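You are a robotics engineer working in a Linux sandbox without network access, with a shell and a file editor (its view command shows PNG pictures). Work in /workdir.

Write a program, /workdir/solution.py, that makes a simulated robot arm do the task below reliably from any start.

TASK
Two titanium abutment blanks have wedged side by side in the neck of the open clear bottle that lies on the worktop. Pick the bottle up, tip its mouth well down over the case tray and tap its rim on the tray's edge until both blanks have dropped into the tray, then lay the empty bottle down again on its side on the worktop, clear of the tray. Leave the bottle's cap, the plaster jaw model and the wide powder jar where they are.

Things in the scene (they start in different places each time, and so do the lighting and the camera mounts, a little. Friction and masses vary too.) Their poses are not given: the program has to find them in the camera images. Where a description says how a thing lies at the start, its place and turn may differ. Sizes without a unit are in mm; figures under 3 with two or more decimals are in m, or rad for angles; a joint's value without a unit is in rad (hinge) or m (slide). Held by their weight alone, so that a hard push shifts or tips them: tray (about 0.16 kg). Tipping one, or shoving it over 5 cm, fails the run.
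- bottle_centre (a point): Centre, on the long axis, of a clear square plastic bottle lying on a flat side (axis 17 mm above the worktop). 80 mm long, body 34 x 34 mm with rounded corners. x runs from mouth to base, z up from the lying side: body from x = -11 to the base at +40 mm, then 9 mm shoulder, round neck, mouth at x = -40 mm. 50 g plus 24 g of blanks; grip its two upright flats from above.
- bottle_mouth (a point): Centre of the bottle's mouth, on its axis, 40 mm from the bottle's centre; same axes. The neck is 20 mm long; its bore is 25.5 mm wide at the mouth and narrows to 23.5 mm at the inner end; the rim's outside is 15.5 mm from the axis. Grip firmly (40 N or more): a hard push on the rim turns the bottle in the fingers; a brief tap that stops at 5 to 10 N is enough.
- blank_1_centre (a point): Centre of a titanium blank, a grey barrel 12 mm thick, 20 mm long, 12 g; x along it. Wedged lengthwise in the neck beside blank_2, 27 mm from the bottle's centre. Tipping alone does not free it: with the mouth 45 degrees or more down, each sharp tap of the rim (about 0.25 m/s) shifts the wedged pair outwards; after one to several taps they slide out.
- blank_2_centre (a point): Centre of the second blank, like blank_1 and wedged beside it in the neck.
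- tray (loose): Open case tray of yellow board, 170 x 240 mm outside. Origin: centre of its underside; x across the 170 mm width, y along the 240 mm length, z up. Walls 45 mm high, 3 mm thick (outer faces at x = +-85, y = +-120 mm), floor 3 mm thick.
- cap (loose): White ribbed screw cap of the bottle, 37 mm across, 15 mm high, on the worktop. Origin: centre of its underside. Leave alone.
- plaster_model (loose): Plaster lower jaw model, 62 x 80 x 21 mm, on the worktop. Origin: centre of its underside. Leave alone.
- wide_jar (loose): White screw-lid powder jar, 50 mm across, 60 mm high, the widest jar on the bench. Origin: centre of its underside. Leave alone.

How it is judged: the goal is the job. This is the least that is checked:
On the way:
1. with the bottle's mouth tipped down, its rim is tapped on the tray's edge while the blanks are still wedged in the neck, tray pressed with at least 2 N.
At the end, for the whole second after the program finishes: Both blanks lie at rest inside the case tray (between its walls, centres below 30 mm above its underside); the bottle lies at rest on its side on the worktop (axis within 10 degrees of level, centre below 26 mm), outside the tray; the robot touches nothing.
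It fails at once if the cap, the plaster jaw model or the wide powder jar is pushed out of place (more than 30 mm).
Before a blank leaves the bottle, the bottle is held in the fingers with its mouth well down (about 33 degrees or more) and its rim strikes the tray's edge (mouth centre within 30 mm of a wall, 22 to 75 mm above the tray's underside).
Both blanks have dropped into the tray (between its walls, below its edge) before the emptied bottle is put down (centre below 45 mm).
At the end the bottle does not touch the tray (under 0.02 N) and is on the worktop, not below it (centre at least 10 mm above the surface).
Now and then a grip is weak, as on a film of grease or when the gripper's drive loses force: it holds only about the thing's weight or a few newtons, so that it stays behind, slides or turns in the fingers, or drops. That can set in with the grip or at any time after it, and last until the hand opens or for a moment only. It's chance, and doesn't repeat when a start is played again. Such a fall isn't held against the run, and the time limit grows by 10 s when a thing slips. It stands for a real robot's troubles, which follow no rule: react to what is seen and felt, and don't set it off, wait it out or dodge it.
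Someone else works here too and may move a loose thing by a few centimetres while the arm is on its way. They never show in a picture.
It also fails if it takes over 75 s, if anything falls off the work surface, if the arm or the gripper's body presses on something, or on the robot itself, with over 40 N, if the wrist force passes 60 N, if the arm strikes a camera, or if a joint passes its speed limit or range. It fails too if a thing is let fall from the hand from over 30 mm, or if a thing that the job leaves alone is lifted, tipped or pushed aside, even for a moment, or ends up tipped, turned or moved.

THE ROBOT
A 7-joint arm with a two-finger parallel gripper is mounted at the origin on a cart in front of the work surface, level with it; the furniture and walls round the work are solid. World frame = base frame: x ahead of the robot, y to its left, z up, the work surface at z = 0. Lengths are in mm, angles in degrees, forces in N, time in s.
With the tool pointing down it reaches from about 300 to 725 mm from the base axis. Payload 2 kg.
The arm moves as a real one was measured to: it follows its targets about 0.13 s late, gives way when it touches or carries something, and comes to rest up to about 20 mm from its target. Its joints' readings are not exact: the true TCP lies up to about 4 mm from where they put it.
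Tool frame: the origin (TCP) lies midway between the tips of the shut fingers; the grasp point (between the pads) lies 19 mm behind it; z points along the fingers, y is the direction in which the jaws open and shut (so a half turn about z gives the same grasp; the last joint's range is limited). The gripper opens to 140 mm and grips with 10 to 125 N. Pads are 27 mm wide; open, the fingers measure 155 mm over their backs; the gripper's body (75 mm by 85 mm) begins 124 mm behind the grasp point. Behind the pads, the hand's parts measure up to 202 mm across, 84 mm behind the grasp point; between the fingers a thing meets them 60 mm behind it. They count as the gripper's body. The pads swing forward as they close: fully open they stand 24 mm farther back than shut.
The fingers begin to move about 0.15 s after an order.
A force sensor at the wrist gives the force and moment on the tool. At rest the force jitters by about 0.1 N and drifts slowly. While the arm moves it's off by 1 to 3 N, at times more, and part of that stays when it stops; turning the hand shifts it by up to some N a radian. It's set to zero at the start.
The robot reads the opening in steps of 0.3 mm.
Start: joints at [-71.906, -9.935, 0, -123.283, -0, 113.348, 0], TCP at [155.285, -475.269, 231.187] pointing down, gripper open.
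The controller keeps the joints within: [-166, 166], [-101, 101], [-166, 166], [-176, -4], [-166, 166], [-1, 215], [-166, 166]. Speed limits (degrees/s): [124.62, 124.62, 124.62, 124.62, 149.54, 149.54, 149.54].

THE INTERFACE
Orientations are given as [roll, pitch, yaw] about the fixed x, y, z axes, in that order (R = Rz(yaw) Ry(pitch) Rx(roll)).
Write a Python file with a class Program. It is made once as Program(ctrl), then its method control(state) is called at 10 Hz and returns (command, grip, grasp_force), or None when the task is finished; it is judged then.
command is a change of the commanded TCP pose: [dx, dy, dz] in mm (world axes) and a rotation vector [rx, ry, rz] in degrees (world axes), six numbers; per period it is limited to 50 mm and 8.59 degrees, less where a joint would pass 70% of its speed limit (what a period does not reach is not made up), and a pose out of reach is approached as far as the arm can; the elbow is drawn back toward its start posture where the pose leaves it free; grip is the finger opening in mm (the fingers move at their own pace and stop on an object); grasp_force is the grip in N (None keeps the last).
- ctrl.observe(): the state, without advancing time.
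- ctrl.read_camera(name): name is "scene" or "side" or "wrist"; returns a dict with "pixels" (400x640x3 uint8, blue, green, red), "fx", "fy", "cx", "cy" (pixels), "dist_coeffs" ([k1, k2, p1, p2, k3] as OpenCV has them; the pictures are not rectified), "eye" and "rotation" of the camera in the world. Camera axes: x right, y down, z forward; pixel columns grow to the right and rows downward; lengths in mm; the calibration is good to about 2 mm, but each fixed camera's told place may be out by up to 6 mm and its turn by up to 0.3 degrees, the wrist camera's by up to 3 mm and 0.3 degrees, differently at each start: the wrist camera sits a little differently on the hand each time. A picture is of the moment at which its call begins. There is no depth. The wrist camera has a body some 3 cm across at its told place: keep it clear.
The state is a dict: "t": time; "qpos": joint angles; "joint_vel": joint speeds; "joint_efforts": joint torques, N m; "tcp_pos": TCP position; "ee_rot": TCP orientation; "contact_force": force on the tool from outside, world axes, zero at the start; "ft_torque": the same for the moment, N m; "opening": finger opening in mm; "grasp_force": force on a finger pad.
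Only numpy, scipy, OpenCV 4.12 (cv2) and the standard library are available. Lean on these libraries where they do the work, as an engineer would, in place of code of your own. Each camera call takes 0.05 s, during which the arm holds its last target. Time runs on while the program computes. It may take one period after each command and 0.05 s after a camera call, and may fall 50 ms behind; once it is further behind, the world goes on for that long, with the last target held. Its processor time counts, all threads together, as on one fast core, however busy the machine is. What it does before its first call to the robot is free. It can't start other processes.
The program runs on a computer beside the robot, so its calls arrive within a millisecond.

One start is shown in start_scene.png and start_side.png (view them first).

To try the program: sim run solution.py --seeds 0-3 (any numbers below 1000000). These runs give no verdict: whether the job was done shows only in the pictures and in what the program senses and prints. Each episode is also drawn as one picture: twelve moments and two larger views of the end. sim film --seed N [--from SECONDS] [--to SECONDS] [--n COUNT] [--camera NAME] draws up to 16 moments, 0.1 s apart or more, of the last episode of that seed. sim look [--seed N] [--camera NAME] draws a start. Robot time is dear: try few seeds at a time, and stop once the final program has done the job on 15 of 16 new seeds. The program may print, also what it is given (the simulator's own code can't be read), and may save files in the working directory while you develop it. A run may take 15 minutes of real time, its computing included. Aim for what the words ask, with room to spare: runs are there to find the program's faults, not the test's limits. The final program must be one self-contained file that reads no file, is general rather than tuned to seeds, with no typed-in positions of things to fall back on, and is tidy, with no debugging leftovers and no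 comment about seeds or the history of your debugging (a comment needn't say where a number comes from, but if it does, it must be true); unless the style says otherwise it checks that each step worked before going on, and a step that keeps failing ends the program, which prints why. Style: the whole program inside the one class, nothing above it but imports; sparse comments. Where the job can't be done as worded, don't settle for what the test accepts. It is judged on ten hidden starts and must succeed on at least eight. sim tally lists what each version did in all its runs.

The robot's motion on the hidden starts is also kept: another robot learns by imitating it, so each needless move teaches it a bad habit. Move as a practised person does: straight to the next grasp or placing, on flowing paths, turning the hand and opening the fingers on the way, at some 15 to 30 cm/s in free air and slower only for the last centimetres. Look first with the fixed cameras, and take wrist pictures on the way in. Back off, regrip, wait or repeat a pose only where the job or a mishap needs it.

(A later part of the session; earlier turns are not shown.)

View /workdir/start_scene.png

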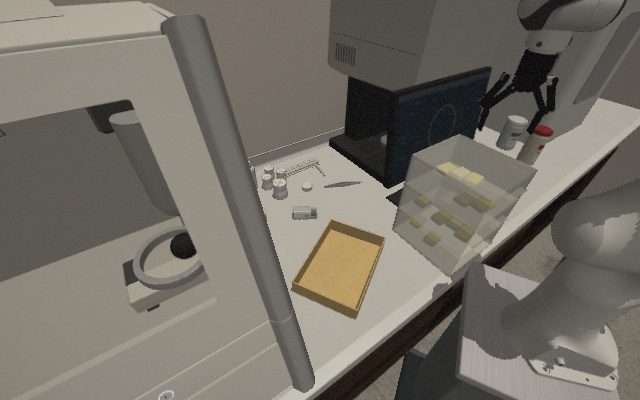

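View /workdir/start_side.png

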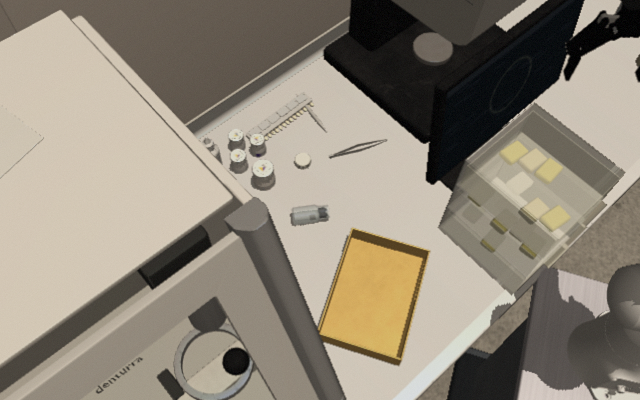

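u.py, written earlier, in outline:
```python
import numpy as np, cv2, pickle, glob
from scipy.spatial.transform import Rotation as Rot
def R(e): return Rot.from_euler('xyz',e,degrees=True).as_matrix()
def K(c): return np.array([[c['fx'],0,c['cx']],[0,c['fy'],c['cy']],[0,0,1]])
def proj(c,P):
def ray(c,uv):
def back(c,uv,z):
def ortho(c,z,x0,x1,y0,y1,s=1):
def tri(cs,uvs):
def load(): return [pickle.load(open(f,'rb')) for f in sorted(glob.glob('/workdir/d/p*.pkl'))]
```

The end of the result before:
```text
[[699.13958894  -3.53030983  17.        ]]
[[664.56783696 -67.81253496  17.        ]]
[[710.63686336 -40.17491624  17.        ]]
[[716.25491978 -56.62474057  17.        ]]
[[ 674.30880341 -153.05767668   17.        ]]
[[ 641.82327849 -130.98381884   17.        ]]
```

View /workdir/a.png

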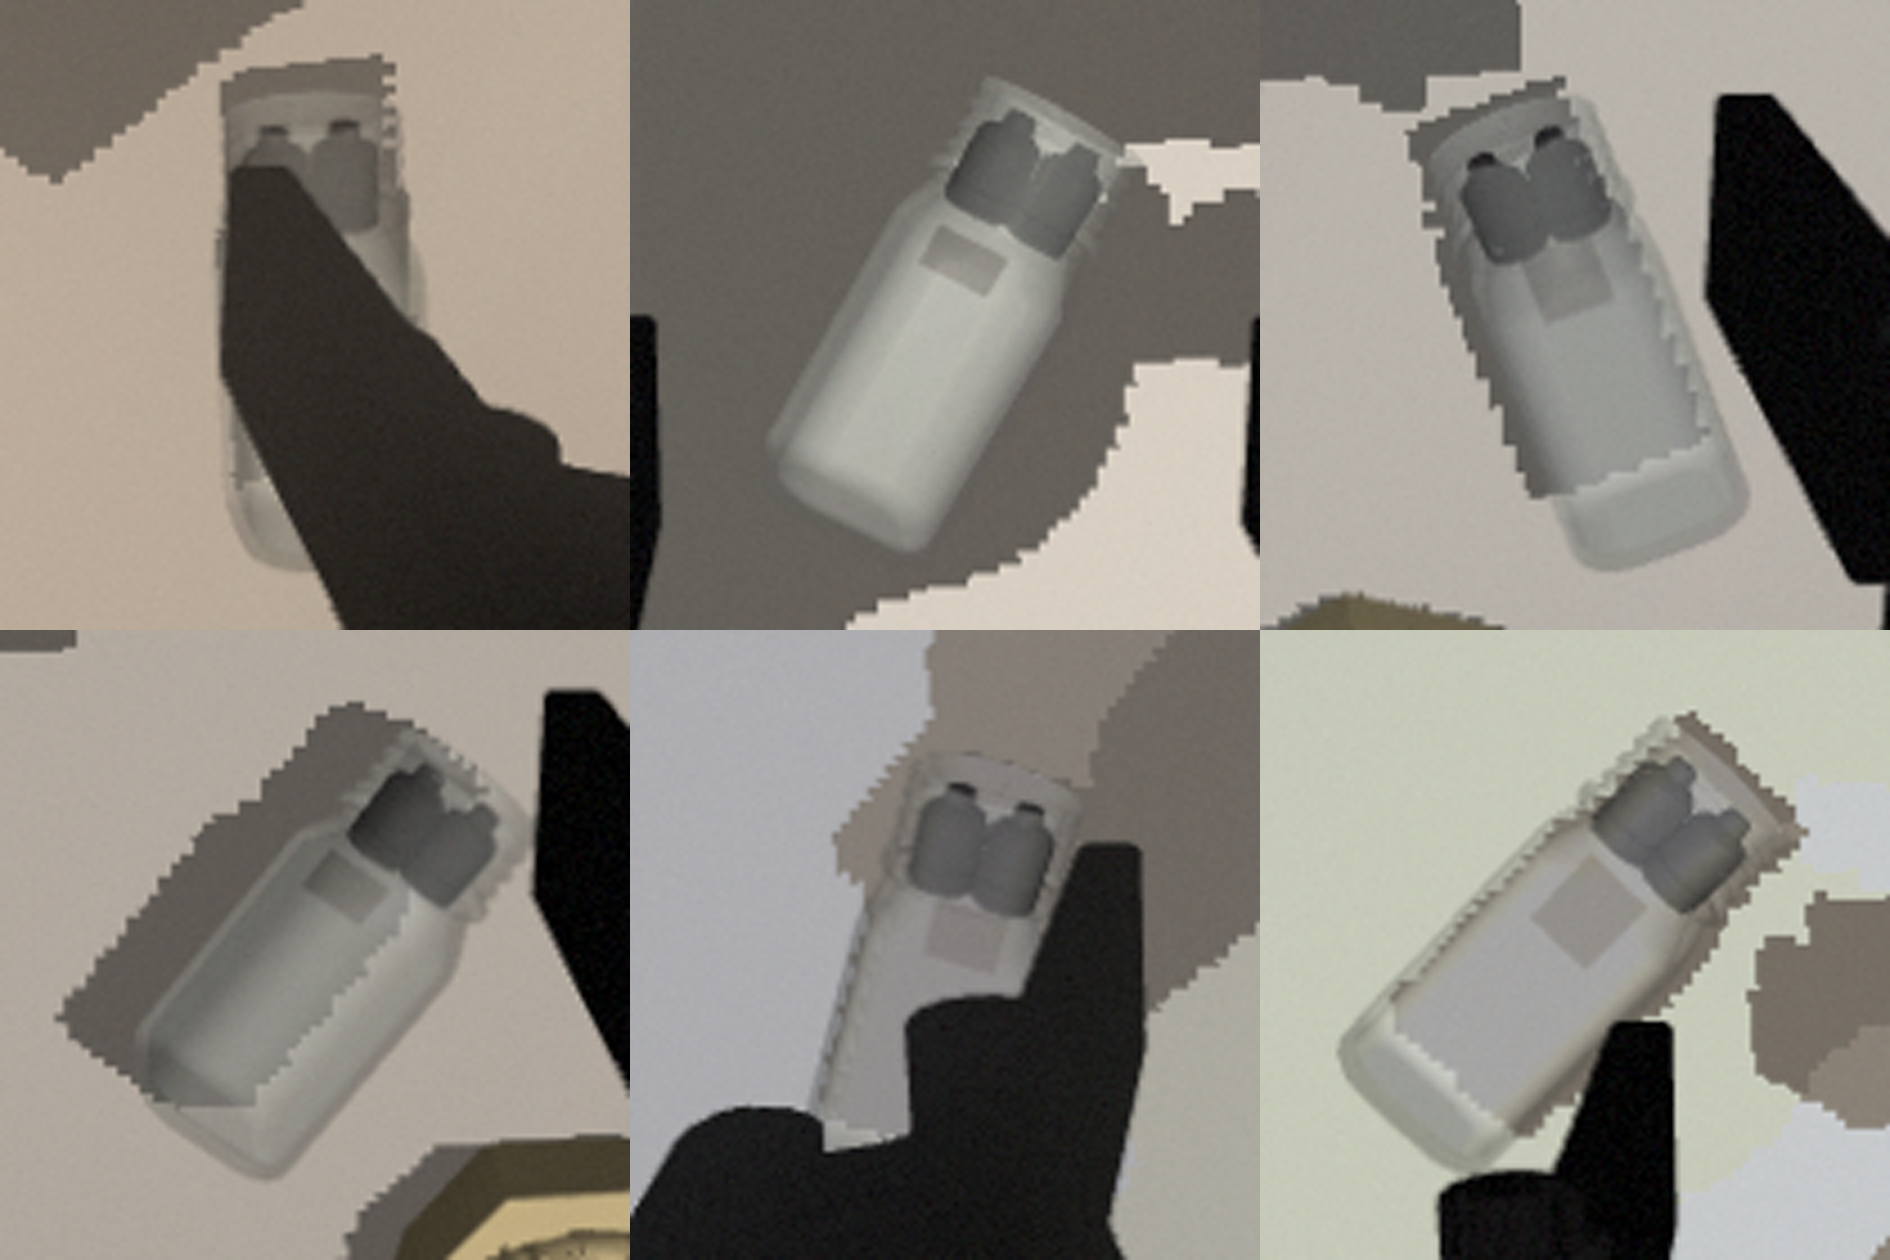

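```bash
cd /workdir; cat > vis.py <<'E'
import cv2
import numpy as np
from scipy import fft
from scipy.optimize import least_squares
from scipy.spatial.transform import Rotation


class Vision:
    SEARCH = (np.array([600.0, -50.0]), 216)

    # ---- geometry

    @staticmethod
    def frame(pos, yaw=0.0, pitch=0.0):
        T = np.eye(4)
        T[:3, :3] = Rotation.from_euler("xyz", [0, pitch, yaw], degrees=True).as_matrix()
        T[:3, 3] = pos
        return T

    @staticmethod
    def apply(T, pts):
        return pts @ np.swapaxes(T[..., :3, :3], -1, -2) + T[..., None, :3, 3]

    @staticmethod
    def project(cam, pts):
        q = (pts - cam["eye"]) @ cam["R"]
        xy = q[..., :2] / np.maximum(q[..., 2:], 1.0)
        r2 = np.minimum(xy[..., :1] ** 2 + xy[..., 1:] ** 2, 2.0)
        return xy * (1 + cam["dist_coeffs"][0] * r2) * [cam["fx"], cam["fy"]] + [cam["cx"], cam["cy"]]

    @staticmethod
    def unproject(cam, uv, z):
        K = np.array([[cam["fx"], 0, cam["cx"]], [0, cam["fy"], cam["cy"]], [0, 0, 1]])
        xy = cv2.undistortPoints(np.float64(uv).reshape(-1, 1, 2), K, cam["dist_coeffs"])[:, 0]
        rays = np.c_[xy, np.ones(len(xy))] @ cam["R"].T
        return cam["eye"] + rays * (z - cam["eye"][2]) / rays[:, 2:]

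    @staticmethod
    def prepare(cam):
        cam["R"] = Rotation.from_euler("xyz", cam["rotation"], degrees=True).as_matrix()
        cam["hsv"] = cv2.cvtColor(cv2.GaussianBlur(cam["pixels"], (3, 3), 0.7), cv2.COLOR_BGR2HSV)
        cam["grey"] = np.float32(cv2.cvtColor(cam["pixels"], cv2.COLOR_BGR2GRAY))
        h, s, v = cv2.split(cam["hsv"])
        cam["yellow"] = np.uint8((h > 12) & (h < 38) & (s > 95) & (v > 45))
        cam["black"] = np.uint8(v < 45)
        return cam

    # ---- tray

    def find_tray(self, cam, guess=None, free_height=False):
        """Fit the tray's outline to the yellow region; gives x, y, z, yaw or None."""
        n, labels, stats, _ = cv2.connectedComponentsWithStats(cam["yellow"])
        box = np.array([[x, y, z] for x in (-85, 85) for y in (-120, 120) for z in (0, 45)], float)
        if n < 2:
            return None
        mask = np.uint8(labels == 1 + np.argmax(stats[1:, cv2.CC_STAT_AREA]))
        edge = max(cv2.findContours(mask, cv2.RETR_EXTERNAL, cv2.CHAIN_APPROX_NONE)[0], key=len)[:, 0]
        if guess is None:
            centre, (a, b), angle = cv2.minAreaRect(np.float32(self.unproject(cam, edge, 30)[:, :2]))
            guess = np.array([*centre, 0, (angle + (90 if a > b else 0) + 90) % 180 - 90])
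        hidden = cv2.dilate(cam["black"], np.ones((7, 7)), borderValue=1)
        edge = edge[hidden[edge[:, 1], edge[:, 0]] == 0][::3]
        if len(edge) < 60:
            return None
        flat = (self.unproject(cam, edge, 0) - cam["eye"]) @ cam["R"]
        flat = flat[:, :2] / flat[:, 2:] * cam["fx"]

        def gaps(p):
            q = (self.apply(self.frame(p[:3], p[3]), box) - cam["eye"]) @ cam["R"]
            q = q[:, :2] / np.maximum(q[:, 2:], 1.0) * cam["fx"]
            hull = q[cv2.convexHull(np.float32(q), returnPoints=False)[:, 0]]
            side = np.roll(hull, -1, 0) - hull
            out = side[:, ::-1] * [1, -1] / np.linalg.norm(side, axis=1)[:, None]
            return (flat @ out.T - (hull * out).sum(1)).max(1) + 0.5

        p = np.array(guess, float)
        for scale, z_weight in ((8.0, 10.0), (1.0, 0.3 if free_height else 30.0)):
            p = least_squares(lambda p: np.r_[gaps(p), z_weight * (p[2] - guess[2]) * np.ones(3), 0.02 * (p - guess)],
                              p, loss="cauchy", f_scale=scale, max_nfev=15, xtol=1e-4).x
        self.q = np.mean(np.abs(gaps(p)) < 1.5), len(edge)
        return p if np.mean(np.abs(gaps(p)) < 1.5) > 0.5 else None

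    # ---- bottle

    @staticmethod
    def outline(eye):
        """Outline points, outward normals and blank flags in the bottle's frame, seen from eye."""
        ex = np.array([1.0, 0, 0])
        across = np.cross(ex, eye)
        across /= np.linalg.norm(across)
        turn = np.radians(np.arange(5, 360, 10))
        ring = np.c_[0 * turn, np.cos(turn), np.sin(turn)]
        parts = []

        def square(n):
            return 11 * np.tanh(10 * n) + 6 * n

        def add(pts, along, out, blank=0):
            normal = np.cross(along, eye - pts)
            normal *= np.sign((normal * out).sum(1))[:, None] / np.linalg.norm(normal, axis=1)[:, None]
            parts.append(np.c_[pts, normal, np.full(len(pts), blank)])

        for side in (-1, 1):
            n = side * across
            add(np.arange(-10, 38, 3)[:, None] * ex + square(n), ex, n)
            add(np.arange(-38, -20, 4)[:, None] * ex + 15 * n, ex, n)
            centre = np.array([0, 6.0 * side, 0])
            n = n * np.sign(across[1] + 1e-9)
            add(np.arange(-31, -17, 2)[:, None] * ex + centre + 6 * n, ex, n, 1)
            for x, radius, end in ((-17, 5.7, 1), (-33, 5.0, -1)):
                arc = ring[::2][(ring[::2] @ eye) * (eye[0] - x) * end < 0][1:-1]
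                add(x * ex + centre + radius * arc, np.cross(ex, arc), end * ex + 0.01 * arc, 1)
        arc = ring[(ring @ eye) * (eye[0] + 40) > 0][2:-2]
        add(-40 * ex + 15.5 * arc, np.cross(ex, arc), -ex + 0.01 * arc)
        arc = ring[(ring @ eye) * (eye[0] - 40) < 0][2:-2]
        rim = arc / ((arc ** 4).sum(1) ** 0.25)[:, None]
        add(39.5 * ex + 16 * rim, np.cross(ex, rim ** 3), ex + 0.01 * arc)
        model = np.vstack(parts)
        return model[:, :3], model[:, 3:6], model[:, 6] > 0

    @staticmethod
    def edges(grey, hidden, sigma, floor):
        """Gradient directions as complex numbers whose size saturates with contrast."""
        smooth = cv2.GaussianBlur(grey, (0, 0), sigma)
        gx, gy = (cv2.Sobel(smooth, cv2.CV_32F, *d, scale=0.125) for d in ((1, 0), (0, 1)))
        gain = (hidden == 0) / np.sqrt(gx * gx + gy * gy + floor ** 2)
        return gx * gain + 1j * (gy * gain)

    def search(self, cam, centre, half, z, yaws, full=True, count=3):
        """Candidate poses of the lying bottle, by correlating its outline with a top view."""
        step, size = 2.0, half
        grid = (np.arange(size) - size // 2) * step
        pts = np.dstack([*np.meshgrid(grid + centre[0], grid + centre[1]), np.full((size, size), z)])
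        uv = np.float32(self.project(cam, pts))
        top = cv2.remap(cv2.GaussianBlur(cam["grey"], (0, 0), 0.6), uv, None, cv2.INTER_LINEAR)
        hidden = cv2.dilate(cv2.remap(cam["black"], uv, None, cv2.INTER_NEAREST, borderValue=1), np.ones((5, 5)))
        signed = fft.fft2(self.edges(top, hidden, 0.7, 6.0))
        unsigned = fft.fft2(self.edges(top, hidden, 0.7, 2.5) ** 2)
        scores = []
        for yaw in yaws:
            T = self.frame([*centre, z], yaw)
            p, n, blank = self.outline((cam["eye"] - T[:3, 3]) @ T[:3, :3])
            a, b = (self.apply(T, q) - cam["eye"] for q in (p, p + n))
            a, b = ((q * (z - cam["eye"][2]) / q[:, 2:] + cam["eye"] - T[:3, 3]) @ [1, 1j, 0] for q in (a, b))
            n = (b - a) / np.abs(b - a)
            kernels = np.zeros((2, size, size), np.complex64)
            np.add.at(kernels, (np.int32(blank), np.int32(np.round(a.imag / step)), np.int32(np.round(a.real / step))),
                      np.where(blank, n * full / blank.sum(), n * n / (~blank).sum()))
            kernels = fft.fft2(kernels).conj()
            scores.append(fft.ifft2(unsigned * kernels[0] + signed * kernels[1]).real)
        scores = np.array(scores)
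        found = []
        for _ in range(count):
            k, row, col = np.unravel_index(np.argmax(scores), scores.shape)
            found.append(self.frame(pts[row, col], yaws[k]))
            near = np.abs((yaws - yaws[k] + 180) % 360 - 180) < 25
            scores[near, max(row - 5, 0):row + 6, max(col - 5, 0):col + 6] = -1
        return found

    def refine(self, cam, T, spread, full=True):
        """Climb to the best outline match; spread is the search's size along and about the bottle's axes."""
        if "signed" not in cam:
            hidden = cv2.dilate(cam["black"], np.ones((7, 7)))
            maps = (self.edges(cam["grey"], hidden, 1.0, 4.0), self.edges(cam["grey"], hidden, 1.0, 1.5) ** 2)
            cam["signed"], cam["unsigned"] = (cv2.merge([m.real, m.imag]) for m in maps)
        rng = np.random.default_rng(0)
        for shrink in (1, 0.7, 0.4, 0.2, 0.1):
            p, n, blank = self.outline((cam["eye"] - T[:3, 3]) @ T[:3, :3])
            n = self.project(cam, self.apply(T, p + n)) - self.project(cam, self.apply(T, p))
            n = n @ [1, 1j] / np.linalg.norm(n, axis=1)
            tries = rng.normal(size=(120, 6)) * spread * shrink
            tries[0] = 0
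            D = np.tile(np.eye(4), (len(tries), 1, 1))
            D[:, :3, :3] = Rotation.from_rotvec(tries[:, 3:], degrees=True).as_matrix()
            D[:, :3, 3] = tries[:, :3]
            uv = np.float32(self.project(cam, self.apply(T @ D, p)))
            body, blanks = (((cv2.remap(cam[key], uv[:, part], None, cv2.INTER_LINEAR) @ [1, 1j]) * m[part].conj()).real.mean(1)
                            for key, part, m in (("unsigned", ~blank, n * n), ("signed", blank, n)))
            best = np.argmax(body + full * blanks)
            T = T @ D[best]
        return T, body[best], blanks[best]
E
cat > t1.py <<'E'
from u import *; from vis import Vision; import time
np.set_printoptions(precision=1,suppress=True,linewidth=200)
V=Vision()
Q=[pickle.load(open(f,'rb')) for f in sorted(glob.glob('d/q_*'))]
ims=[]
for log,pics in Q:
  print(); row=[]
  for c in pics[:-1]:
    t0=time.process_time(); V.prepare(c); tr=V.find_tray(c,None if c['name']!='wrist' else tr0,c['name']=='wrist'); t1=time.process_time()
    if c['name']=='side': tr0=tr
    cand=V.search(c,*V.SEARCH,17.,np.arange(0,360,7.5)); t2=time.process_time()
    r=sorted([V.refine(c,T,[2,2,0,0,0,4]) for T in cand],key=lambda r:-r[1]-r[2]); t3=time.process_time()
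    T=r[0][0]
    print(c['name'],tr,'%.2f %d'%V.q,T[:3,3],round(np.degrees(np.arctan2(T[1,0],T[0,0])),1),['%.2f %.2f'%x[1:] for x in r],np.array([t1-t0,t2-t1,t3-t2])*1000)
    p,n,b=V.outline((c['eye']-T[:3,3])@T[:3,:3]); uv=V.project(c,V.apply(T,p)); m=uv.mean(0)
    s=120/np.ptp(uv,axis=0).max()*1.8; M=np.array([[s,0,140-s*m[0]],[0,s,140-s*m[1]]])
    im=cv2.warpAffine(c['pixels'],M,(280,280),flags=cv2.INTER_CUBIC)
    for q,bb in zip(uv*s+M[:,2],b): cv2.circle(im,tuple(np.int32(np.round(q))),1,(0,0,255) if bb else (0,255,0),-1)
    row.append(im)
  ims.append(np.hstack(row[1:]))
cv2.imwrite('a.png',np.vstack(ims))
E
OMP_NUM_THREADS=1 OPENBLAS_NUM_THREADS=1 python3 t1.py
```

View /workdir/a.png

```text

scene [430.   18.2  -0.    2.2] 0.80 93 [691.9   3.2  17. ] 5.5 ['0.17 0.80', '0.21 0.76', '0.17 0.69'] [ 25.7 176.9  60.6]
side [425.7  15.9  -0.    2.1] 1.00 128 [496.6 -72.7  17. ] 95.8 ['0.32 0.70', '0.35 0.67', '0.34 0.66'] [ 15.  175.5  61.3]
wrist [433.2  14.1  -1.8   2.5] 0.85 238 [527.8 -65.8  17. ] 76.5 ['0.52 0.39', '0.22 0.68', '0.15 0.59'] [ 28.3 172.1  49.3]
wrist [433.3  15.1  -1.5   2.4] 1.00 236 [699.4  -4.2  17. ] 2.0 ['0.72 0.91', '0.61 0.68', '0.53 0.58'] [ 18.1 162.4  56.5]
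wrist [433.6  16.1  -2.    2.5] 1.00 219 [700.2  -3.2  17. ] 2.7 ['0.73 0.89', '0.64 0.64', '0.18 0.89'] [ 22.4 160.8  57.2]
wrist [433.3  16.6  -2.5   2.5] 1.00 166 [699.3  -3.2  17. ] 1.6 ['0.76 0.85', '0.60 0.50', '0.21 0.72'] [ 19.6 164.9  60.9]
wrist [432.9  16.9  -2.7   2.5] 1.00 141 [686.7  -3.6  17. ] 5.3 ['0.30 0.48', '0.17 0.38', '0.00 0.00'] [ 23.7 164.7  60.6]
wrist [432.8  17.1  -0.5   2.4] 1.00 115 [697.3  -3.5  17. ] 1.3 ['0.58 0.33', '0.18 0.37', '0.00 0.00'] [ 18.8 168.3  53.9]

scene [458.5 -18.6   0.   -2.3] 0.63 82 [659.4 -64.2  17. ] -36.8 ['0.87 0.84', '0.82 0.83', '0.24 0.78'] [ 19.5 162.2  60.9]
side [456.1 -19.7  -0.   -3.5] 1.00 119 [659.3 -69.4  17. ] -36.1 ['0.92 0.89', '0.33 0.74', '0.35 0.70'] [ 18.3 174.7  56.4]
wrist [461.3 -18.3  -2.1  -3.2] 1.00 195 [664.4 -69.4  17. ] -33.4 ['0.81 0.90', '0.47 0.63', '0.34 0.64'] [ 20.  181.   62.1]
wrist [461.5 -17.   -2.2  -3.1] 1.00 207 [664.3 -68.4  17. ] -32.2 ['0.86 0.88', '0.48 0.59', '0.08 0.89'] [ 20.8 173.3  62.8]
wrist [448.2   5.4  -1.9  -3.2] 1.00 275 [664.2 -67.2  17. ] -32.3 ['0.84 0.84', '0.16 0.62', '0.05 0.65'] [ 21.4 167.7  51.4]
wrist [447.7   6.   -2.   -3.1] 1.00 179 [665.  -67.1  17. ] -32.4 ['0.82 0.69', '0.20 0.73', '0.17 0.52'] [ 25. 172.  59.]
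wrist [447.7   6.4  -2.1  -3.2] 1.00 156 [664.5 -66.6  17. ] -31.8 ['0.72 0.77', '0.20 0.59', '0.14 0.51'] [ 19.7 173.9  62. ]
wrist [447.1   6.3  -2.3  -3.2] 1.00 137 [664.  -66.2  17. ] -31.2 ['0.47 0.79', '0.15 0.52', '0.09 0.20'] [ 32.6 180.5  63.1]

scene None 0.26 88 [695.7 -43.4  17. ] -1.5 ['0.72 0.77', '0.27 0.70', '0.31 0.65'] [ 26.9 199.1  61.9]
side [462.5  63.1  -0.  -19.3] 0.78 109 [697.9 -34.1  17. ] 10.8 ['0.30 0.87', '0.29 0.73', '0.09 0.88'] [ 24.5 170.5  58.8]
wrist [473.2  54.7  -4.2 -19.2] 1.00 196 [708.6 -43.1  17. ] 16.1 ['0.76 0.55', '0.58 0.52', '0.18 0.77'] [ 25.3 183.5  70.8]
wrist [472.7  55.8  -2.7 -19.3] 1.00 215 [709.6 -42.2  17. ] 17.9 ['0.81 0.66', '0.58 0.60', '0.46 0.53'] [ 24.4 188.7  65.6]
wrist [472.5  56.9  -2.8 -19.3] 1.00 262 [712.7 -40.   17. ] 16.2 ['0.79 0.58', '0.79 0.58', '0.59 0.50'] [ 28.8 168.6  59.2]
wrist [472.1  57.7  -2.7 -19.2] 1.00 185 [712.4 -39.4  17. ] 15.4 ['0.75 0.64', '0.59 0.42', '0.28 0.53'] [ 21.4 184.2  64. ]
wrist [471.9  58.   -2.5 -19.3] 1.00 154 [711.7 -38.6  17. ] 17.9 ['0.72 0.65', '0.49 0.45', '0.25 0.52'] [ 24.9 174.3  59.7]
wrist [471.2  58.1  -3.7 -19.3] 1.00 112 [712.  -38.6  17. ] 17.8 ['0.78 0.68', '0.24 0.69', '0.44 0.46'] [ 21.1 155.9  71.6]

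scene [449.   27.5   0.  -16. ] 0.53 79 [701.1 -45.4  17. ] -41.8 ['0.76 0.86', '0.70 0.86', '0.54 0.47'] [ 16.5 176.1  59.4]
side [458.   30.3  -0.  -16.8] 0.92 112 [709.3 -49.8  17. ] -39.1 ['0.61 0.60', '0.32 0.74', '0.36 0.66'] [ 16.4 175.   61.9]
wrist [459.5  22.4  -3.6 -17.3] 1.00 198 [717.  -54.6  17. ] -38.6 ['0.65 0.87', '0.53 0.56', '0.60 0.49'] [ 22.  174.5  57.6]
wrist [459.3  23.3  -3.  -17.3] 1.00 216 [717.5 -53.9  17. ] -39.9 ['0.83 0.90', '0.58 0.49', '0.46 0.57'] [ 20.6 162.1  65.3]
wrist [459.1  24.   -3.5 -17.3] 1.00 267 [717.2 -53.1  17. ] -39.8 ['0.82 0.74', '0.50 0.57', '0.20 0.51'] [ 26.1 190.1  69.3]
wrist [458.7  24.5  -2.9 -17.3] 1.00 181 [716.9 -52.6  17. ] -40.0 ['0.81 0.71', '0.55 0.47', '0.13 0.56'] [ 25.8 196.1  61.2]
wrist [457.8  25.   -2.8 -17.3] 1.00 157 [716.8 -52.9  17. ] -41.2 ['0.80 0.56', '0.46 0.51', '0.16 0.50'] [ 26.6 189.8  65.9]
wrist [457.2  25.1  -2.7 -17.3] 1.00 140 [716.4 -53.   17. ] -40.7 ['0.77 0.62', '0.43 0.51', '0.12 0.64'] [ 27.8 187.   59.5]

scene None 1.00 140 [ 675.7 -155.    17. ] -23.4 ['0.87 0.82', '0.74 0.83', '0.65 0.84'] [  8.6 159.7  62.3]
side None 0.44 104 [ 675.1 -152.5   17. ] -23.5 ['0.87 0.91', '0.87 0.91', '0.65 0.88'] [ 18.4 167.3  56.7]
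wrist [488.4  44.   -9.1 -17.4] 0.99 177 [ 679.8 -156.6   17. ] -22.1 ['0.74 0.92', '0.55 0.77', '0.29 0.77'] [ 18.2 177.8  60. ]
wrist [487.4  44.   -7.2 -17.4] 1.00 207 [511.6 -75.3  17. ] 162.3 ['0.21 0.79', '0.18 0.50', '0.17 -0.01'] [ 18.1 186.8  59.9]
wrist [486.5  45.   -6.5 -17.4] 1.00 252 [583.3 113.5  17. ] -115.9 ['0.19 0.69', '0.27 0.38', '0.13 0.24'] [ 24.5 166.7  54.9]
wrist [486.   45.3  -6.  -17.3] 1.00 203 [581.2 114.7  17. ] -112.5 ['0.20 0.69', '0.17 0.63', '0.06 0.00'] [ 26.5 163.9  55.9]
wrist [485.4  45.4  -5.5 -17.3] 1.00 177 [569.1 150.5  17. ] 151.1 ['0.24 0.62', '0.06 0.51', '0.00 0.00'] [ 36.3 172.9  62.9]
wrist [484.7  45.3  -5.5 -17.3] 1.00 133 [566.1 150.1  17. ] 153.3 ['0.27 0.61', '0.23 0.39', '0.07 0.45'] [ 35.  186.6  64.7]

scene [439.4  60.   -0.  -11.2] 0.57 88 [ 642.4 -131.6   17. ] -50.1 ['0.83 0.88', '0.76 0.81', '0.20 0.86'] [ 22.1 179.1  59.9]
side [433.7  63.3  -0.  -11.8] 0.86 121 [ 637.5 -132.    17. ] -50.6 ['0.86 0.92', '0.33 0.72', '0.16 0.88'] [ 17.7 193.4  58.4]
wrist [437.9  64.1  -6.9 -11.8] 1.00 206 [ 639.2 -134.1   17. ] -49.5 ['0.90 0.90', '0.16 0.89', '0.23 0.74'] [ 20.9 179.3  63.6]
wrist [437.3  64.8  -5.2 -11.8] 1.00 231 [ 639.7 -131.6   17. ] -46.5 ['0.40 0.90', '0.13 0.89', '0.24 0.70'] [ 20.6 168.8  60.2]
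wrist [436.9  65.6  -4.9 -11.7] 1.00 209 [529.6 -15.9  17. ] 83.4 ['0.27 0.64', '0.14 0.59', '0.05 0.56'] [ 26.8 170.9  59.2]
wrist [436.7  65.9  -4.4 -11.7] 0.99 162 [814.  -35.1  17. ] -50.5 ['0.19 0.52', '0.10 0.43', '0.01 0.00'] [ 24.9 175.6  56.8]
wrist [436.1  66.2  -4.1 -11.7] 1.00 128 [ 640.  -131.9   17. ] -49.8 ['0.62 0.62', '0.20 0.39', '0.16 0.42'] [ 21.7 156.8  59.8]
wrist [436.4  64.9   0.  -11.8] 1.00 81 [ 639.7 -131.3   17. ] -49.3 ['0.71 0.82', '0.52 0.36', '0.22 0.36'] [ 17.4 170.3  54.5]
```

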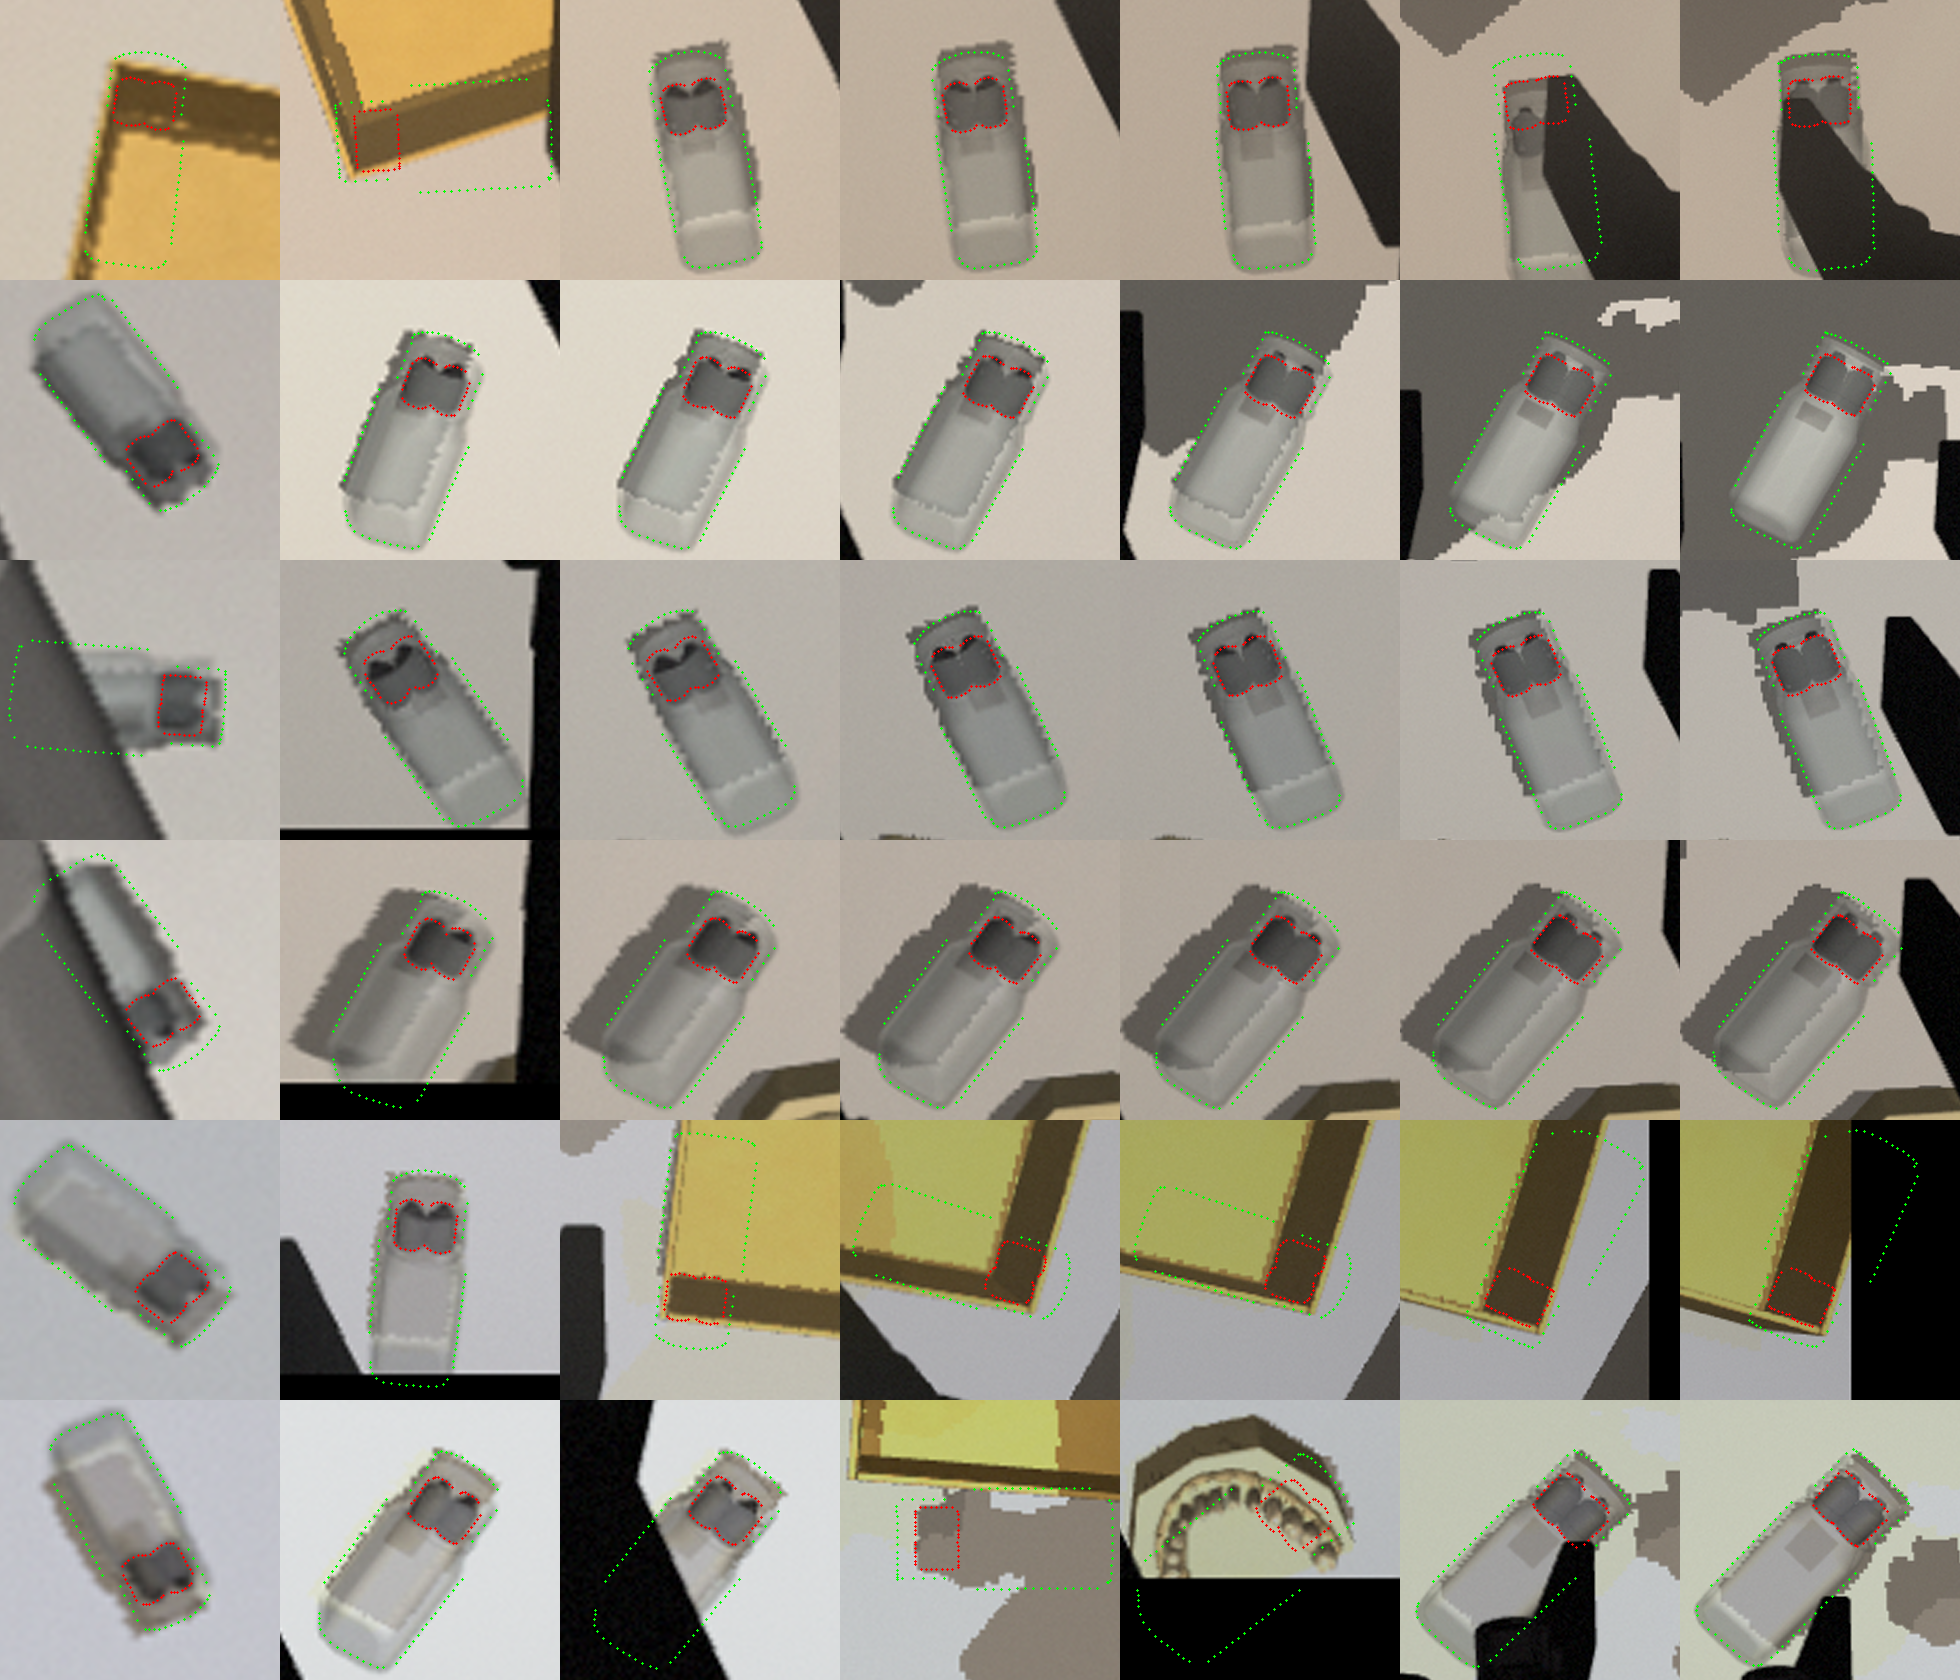

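```bash
cd /workdir; cat > mot.py <<'E'

    # ---- motion

    def __init__(self, ctrl):
        self.ctrl = ctrl
        self.job = self.run()
        self.grip = 140.0
        self.tray = None
        self.bottle = None
        self.table = 0.0

    def control(self, state):
        self.state = state
        return next(self.job, None)

    def hand(self, state=None):
        """The measured TCP frame, turned so that z points back along the fingers."""
        state = state or self.state
        T = self.frame(state["tcp_pos"])
        T[:3, :3] = Rotation.from_euler("xyz", state["ee_rot"], degrees=True).as_matrix() * [1, -1, -1]
        return T

    @staticmethod
    def heading(T):
        return np.degrees(np.arctan2(-T[0, 1], T[1, 1]))

    def place(self, pose):
        return self.frame(pose[:3], pose[3], -pose[4])

    @staticmethod
    def difference(A, B):
        return np.r_[A[:3, 3] - B[:3, 3], Rotation.from_matrix(A[:3, :3] @ B[:3, :3].T).as_rotvec(degrees=True)]

    def picture(self, name):
        hand = self.hand(self.ctrl.observe())
        cam = self.prepare(self.ctrl.read_camera(name))
        cam["hand"] = hand
        return cam

    def recent(self, start, stop):
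        """Mean of the lead point over a span of past time."""
        times, poses = np.array(self.times), np.array(self.trail)
        at = np.linspace(times[-1] - start, times[-1] - stop, 8)
        return np.array([np.interp(at, times, column).mean() for column in poses.T])

    def send(self, pose):
        target = self.place(pose)
        target[:3, 3] += self.bias[:3]
        target[:3, :3] = Rotation.from_rotvec(self.bias[3:], degrees=True).as_matrix() @ target[:3, :3]
        step = self.difference(target, self.sent)
        self.sent = target
        return step, self.grip, 60

    def step(self, goal, speed, learn=True):
        """One period: a lead point runs towards goal and the arm is sent its moving average."""
        now = self.ctrl.observe()
        dt = np.clip(now["t"] - self.clock, 0.1, 0.15)
        self.clock = now["t"]
        lead = self.trail[-1]
        gap = goal - lead
        need = max(np.linalg.norm(gap[:3]) / speed, np.linalg.norm(gap[3:]) / 55, 1e-6)
        self.times.append(self.times[-1] + dt)
        self.trail.append(lead + gap * min(1, dt / need))
        if learn:
            pace = np.linalg.norm(self.recent(0.3, 0.1) - self.recent(0.7, 0.5)) / 0.4
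            error = self.difference(self.place(self.recent(0.65, 0.2)), self.hand(now))
            self.bias += 0.3 * error / (1 + (pace / 100) ** 2)
            self.bias = np.clip(self.bias, [-25] * 3 + [-4] * 3, [25] * 3 + [4] * 3)
        yield self.send(self.recent(0.3, 0))
        return need <= dt

    def glide(self, goal, speed=280, watch=None):
        """Run to goal (a pose or a function giving one) without stopping there."""
        while True:
            if watch:
                watch()
            if (yield from self.step(goal() if callable(goal) else goal, speed)):
                return

    def settle(self, goal, tolerance, limit=15):
        for _ in range(limit):
            yield from self.step(goal, 100)
            if np.linalg.norm(self.state["tcp_pos"] - goal[:3]) < tolerance:
                return

    def above_bottle(self, height):
        x, y, z = self.apply(self.bottle, np.array([[8.0, 0, 0]]))[0]
        return np.array([x, y, self.table + height, self.heading(self.bottle), 0])

    def find_bottle(self, cam, centre, half, yaws):
        fits = [self.refine(cam, T, [2, 2, 0, 0, 0, 4]) for T in self.search(cam, centre, half, self.table + 17, yaws, count=2)]
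        T, body, blanks = max(fits, key=lambda f: f[1] + f[2])
        print(round(self.state['t'],2), 'bottle', T[:3,3].round(1), round(self.heading(T),1), round(body,2), round(blanks,2))
        return T if body > 0.55 and blanks > 0.5 else None

    def look(self):
        if self.state["t"] < self.looked + 0.3:
            return
        self.looked = self.state["t"]
        cam = self.picture("wrist")
        if cam["eye"][2] > 380:
            tray = self.find_tray(cam, self.tray, True)
            print('tray', tray)
            if tray is not None:
                self.tray = tray
        if self.bottle is None:
            found = self.find_bottle(cam, *self.SEARCH, np.arange(0, 360, 10.0))
        else:
            found = self.find_bottle(cam, self.bottle[:2, 3], 100, self.heading(self.bottle) + np.arange(-30, 31, 7.5))
        if found is not None:
            self.bottle = found
            if cam["eye"][2] < 450:
                self.grip = 58

    def tap_pose(self, height):
        tray = self.frame(self.tray[:3], self.tray[3])
        spot = self.apply(tray, np.array([[82.0, -20, 45 + height]]))[0]
        yaw, tilt = -35, 57
        rim = self.apply(self.held, np.array([[-40, 0, -15.5]]))[0]
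        return np.r_[spot - self.frame([0, 0, 0], yaw, -tilt)[:3, :3] @ rim, yaw, tilt]

    def run(self):
        self.sent = self.hand()
        self.bias = np.zeros(6)
        self.clock = self.looked = 0
        self.times, self.trail = [0.0], [np.r_[self.sent[:3, 3], self.heading(self.sent), 0]]
        for name in ("side", "scene"):
            cam = self.picture(name)
            if self.tray is None:
                self.tray = self.find_tray(cam)
            if self.bottle is None:
                self.bottle = self.find_bottle(cam, *self.SEARCH, np.arange(0, 360, 10.0))
        yield from self.glide(np.array([190, -385, 330, -60, 0]))
        yield from self.glide(np.array([310, -160, 330, -35, 0]))
        yield from self.glide(np.array([410, -50, 325, -20, 0]))
        yield from self.glide(lambda: self.above_bottle(110) if self.bottle is not None else np.array([620, -30, 200, -10, 0]), watch=self.look)
        yield from self.glide(lambda: self.above_bottle(50), 150, watch=self.look)
        yield from self.glide(lambda: self.above_bottle(7), 80, watch=self.look)
        yield from self.settle(self.above_bottle(7), 2)
        self.grip = 0
        for _ in range(6):
            yield from self.step(self.trail[-1], 100, False)
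        cam = self.picture("wrist")
        T, a, b = self.refine(cam, self.bottle, [2, 2, 0, 0, 0, 2])
        self.held = np.linalg.inv(cam["hand"]) @ T
        print("held", self.held.round(2), a, b)
        home = self.trail[-1]
        yield from self.glide(home + [0, 0, 70, 0, 0], 200)
        yield from self.glide(self.tap_pose(35), 250)
        yield from self.settle(self.tap_pose(35), 2)
        for depth in (-5, 0, 5, 10, 10, 15):
            self.picture("wrist"); self.picture("side")
            for h in (10, -depth, -depth, 15, 35):
                yield self.send(self.tap_pose(h))
            for _ in range(6):
                yield from self.step(self.trail[-1], 100, False)
        self.picture("wrist"); self.picture("scene")
        yield from self.glide(home + [0, 0, 50, 0, 0], 250)
        yield from self.glide(home, 80)
        yield from self.settle(home, 2)
        self.grip = 58
        for _ in range(4):
            yield from self.step(self.trail[-1], 100, False)
        yield from self.glide(home + [0, 0, 80, 0, 0], 200)
        yield from self.settle(self.trail[-1], 10)
        self.picture("wrist")
E
cat > wrap.py <<'E'


import pickle, os, time, traceback
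Base = Program
class Program(Base):
    def __init__(s, ctrl):
        s._log=[]; s._pics=[]; Base.__init__(s, ctrl)
    def picture(s, name):
        st=s.ctrl.observe(); cam=Base.picture(s, name)
        c={k:cam[k] for k in ('pixels','fx','fy','cx','cy','dist_coeffs','eye','rotation','hand')}
        c.update(name=name, st=st, mem={k:np.copy(getattr(s,k)) for k in ('held','tray','bottle','table') if getattr(s,k,None) is not None}); s._pics.append(c)
        return cam
    def control(s, st):
        try: r=Base.control(s, st)
        except Exception: print(traceback.format_exc()); r=None
        s._log.append((st, s.ctrl.observe()['t'], s.sent.copy(), s.bias.copy(), s.grip))
        if r is None:
            tag='%04d'%(abs(s._pics[0]['eye'][0]*10))
            pickle.dump((s._log,s._pics),open('/workdir/d/r_%s.pkl'%tag,'wb')); print('tag',tag)
        return r
E
(sed 's/^class Vision/class Program/' vis.py; cat mot.py wrap.py) > dev.py; sim run dev.py --seeds 1
```

```text
seed 1: ran (22.32 s, 0.23 s of it while the program computed)
  peaks (forces smoothed over 0.04 s; joint_speed as a share of its limit): {'wrist_N': 6.19, 'joint_speed': 0.72}
  printed:
    0.0 bottle [496.4 -72.4  17. ] 96.0 0.32 0.7
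    0.0 bottle [ 700.7 -254.3   17. ] -72.9 0.21 0.76
    tray [432.32234041  13.42551473  -2.02155573   2.49244681]
    2.35 bottle [698.2  -6.4  17. ] 2.1 0.8 0.88
    tray [432.9172725   14.1867574   -1.68345954   2.45971715]
    2.67 bottle [698.6  -5.1  17. ] 2.5 0.73 0.89
    tray [432.98105609  15.13043422  -1.4553776    2.49496268]
    3.02 bottle [699.4  -4.1  17. ] 2.3 0.7 0.89
    tray [433.21124141  16.37602268  -2.09683556   2.50269793]
    3.38 bottle [699.8  -2.9  17. ] 2.0 0.67 0.86
    tray [433.15153433  17.27078262  -2.57992523   2.43405156]
    3.73 bottle [698.4  -2.2  17. ] 2.0 0.7 0.76
    4.08 bottle [700.8  -3.5  17. ] 1.1 0.72 0.74
    4.42 bottle [700.3  -3.5  17. ] 0.4 0.55 0.76
    4.78 bottle [699.9  -2.7  17. ] 2.0 0.4 0.76
    held [[  1.    -0.04   0.   -11.35]
     [  0.04   1.     0.    -1.31]
     [ -0.    -0.     1.    11.59]
     [  0.     0.     0.     1.  ]] 0.23613876421227117 0.7204789552023155
    tag 4391
seed 1 drawn, picture: /workdir/pics/film_15_1.png
1 run
```

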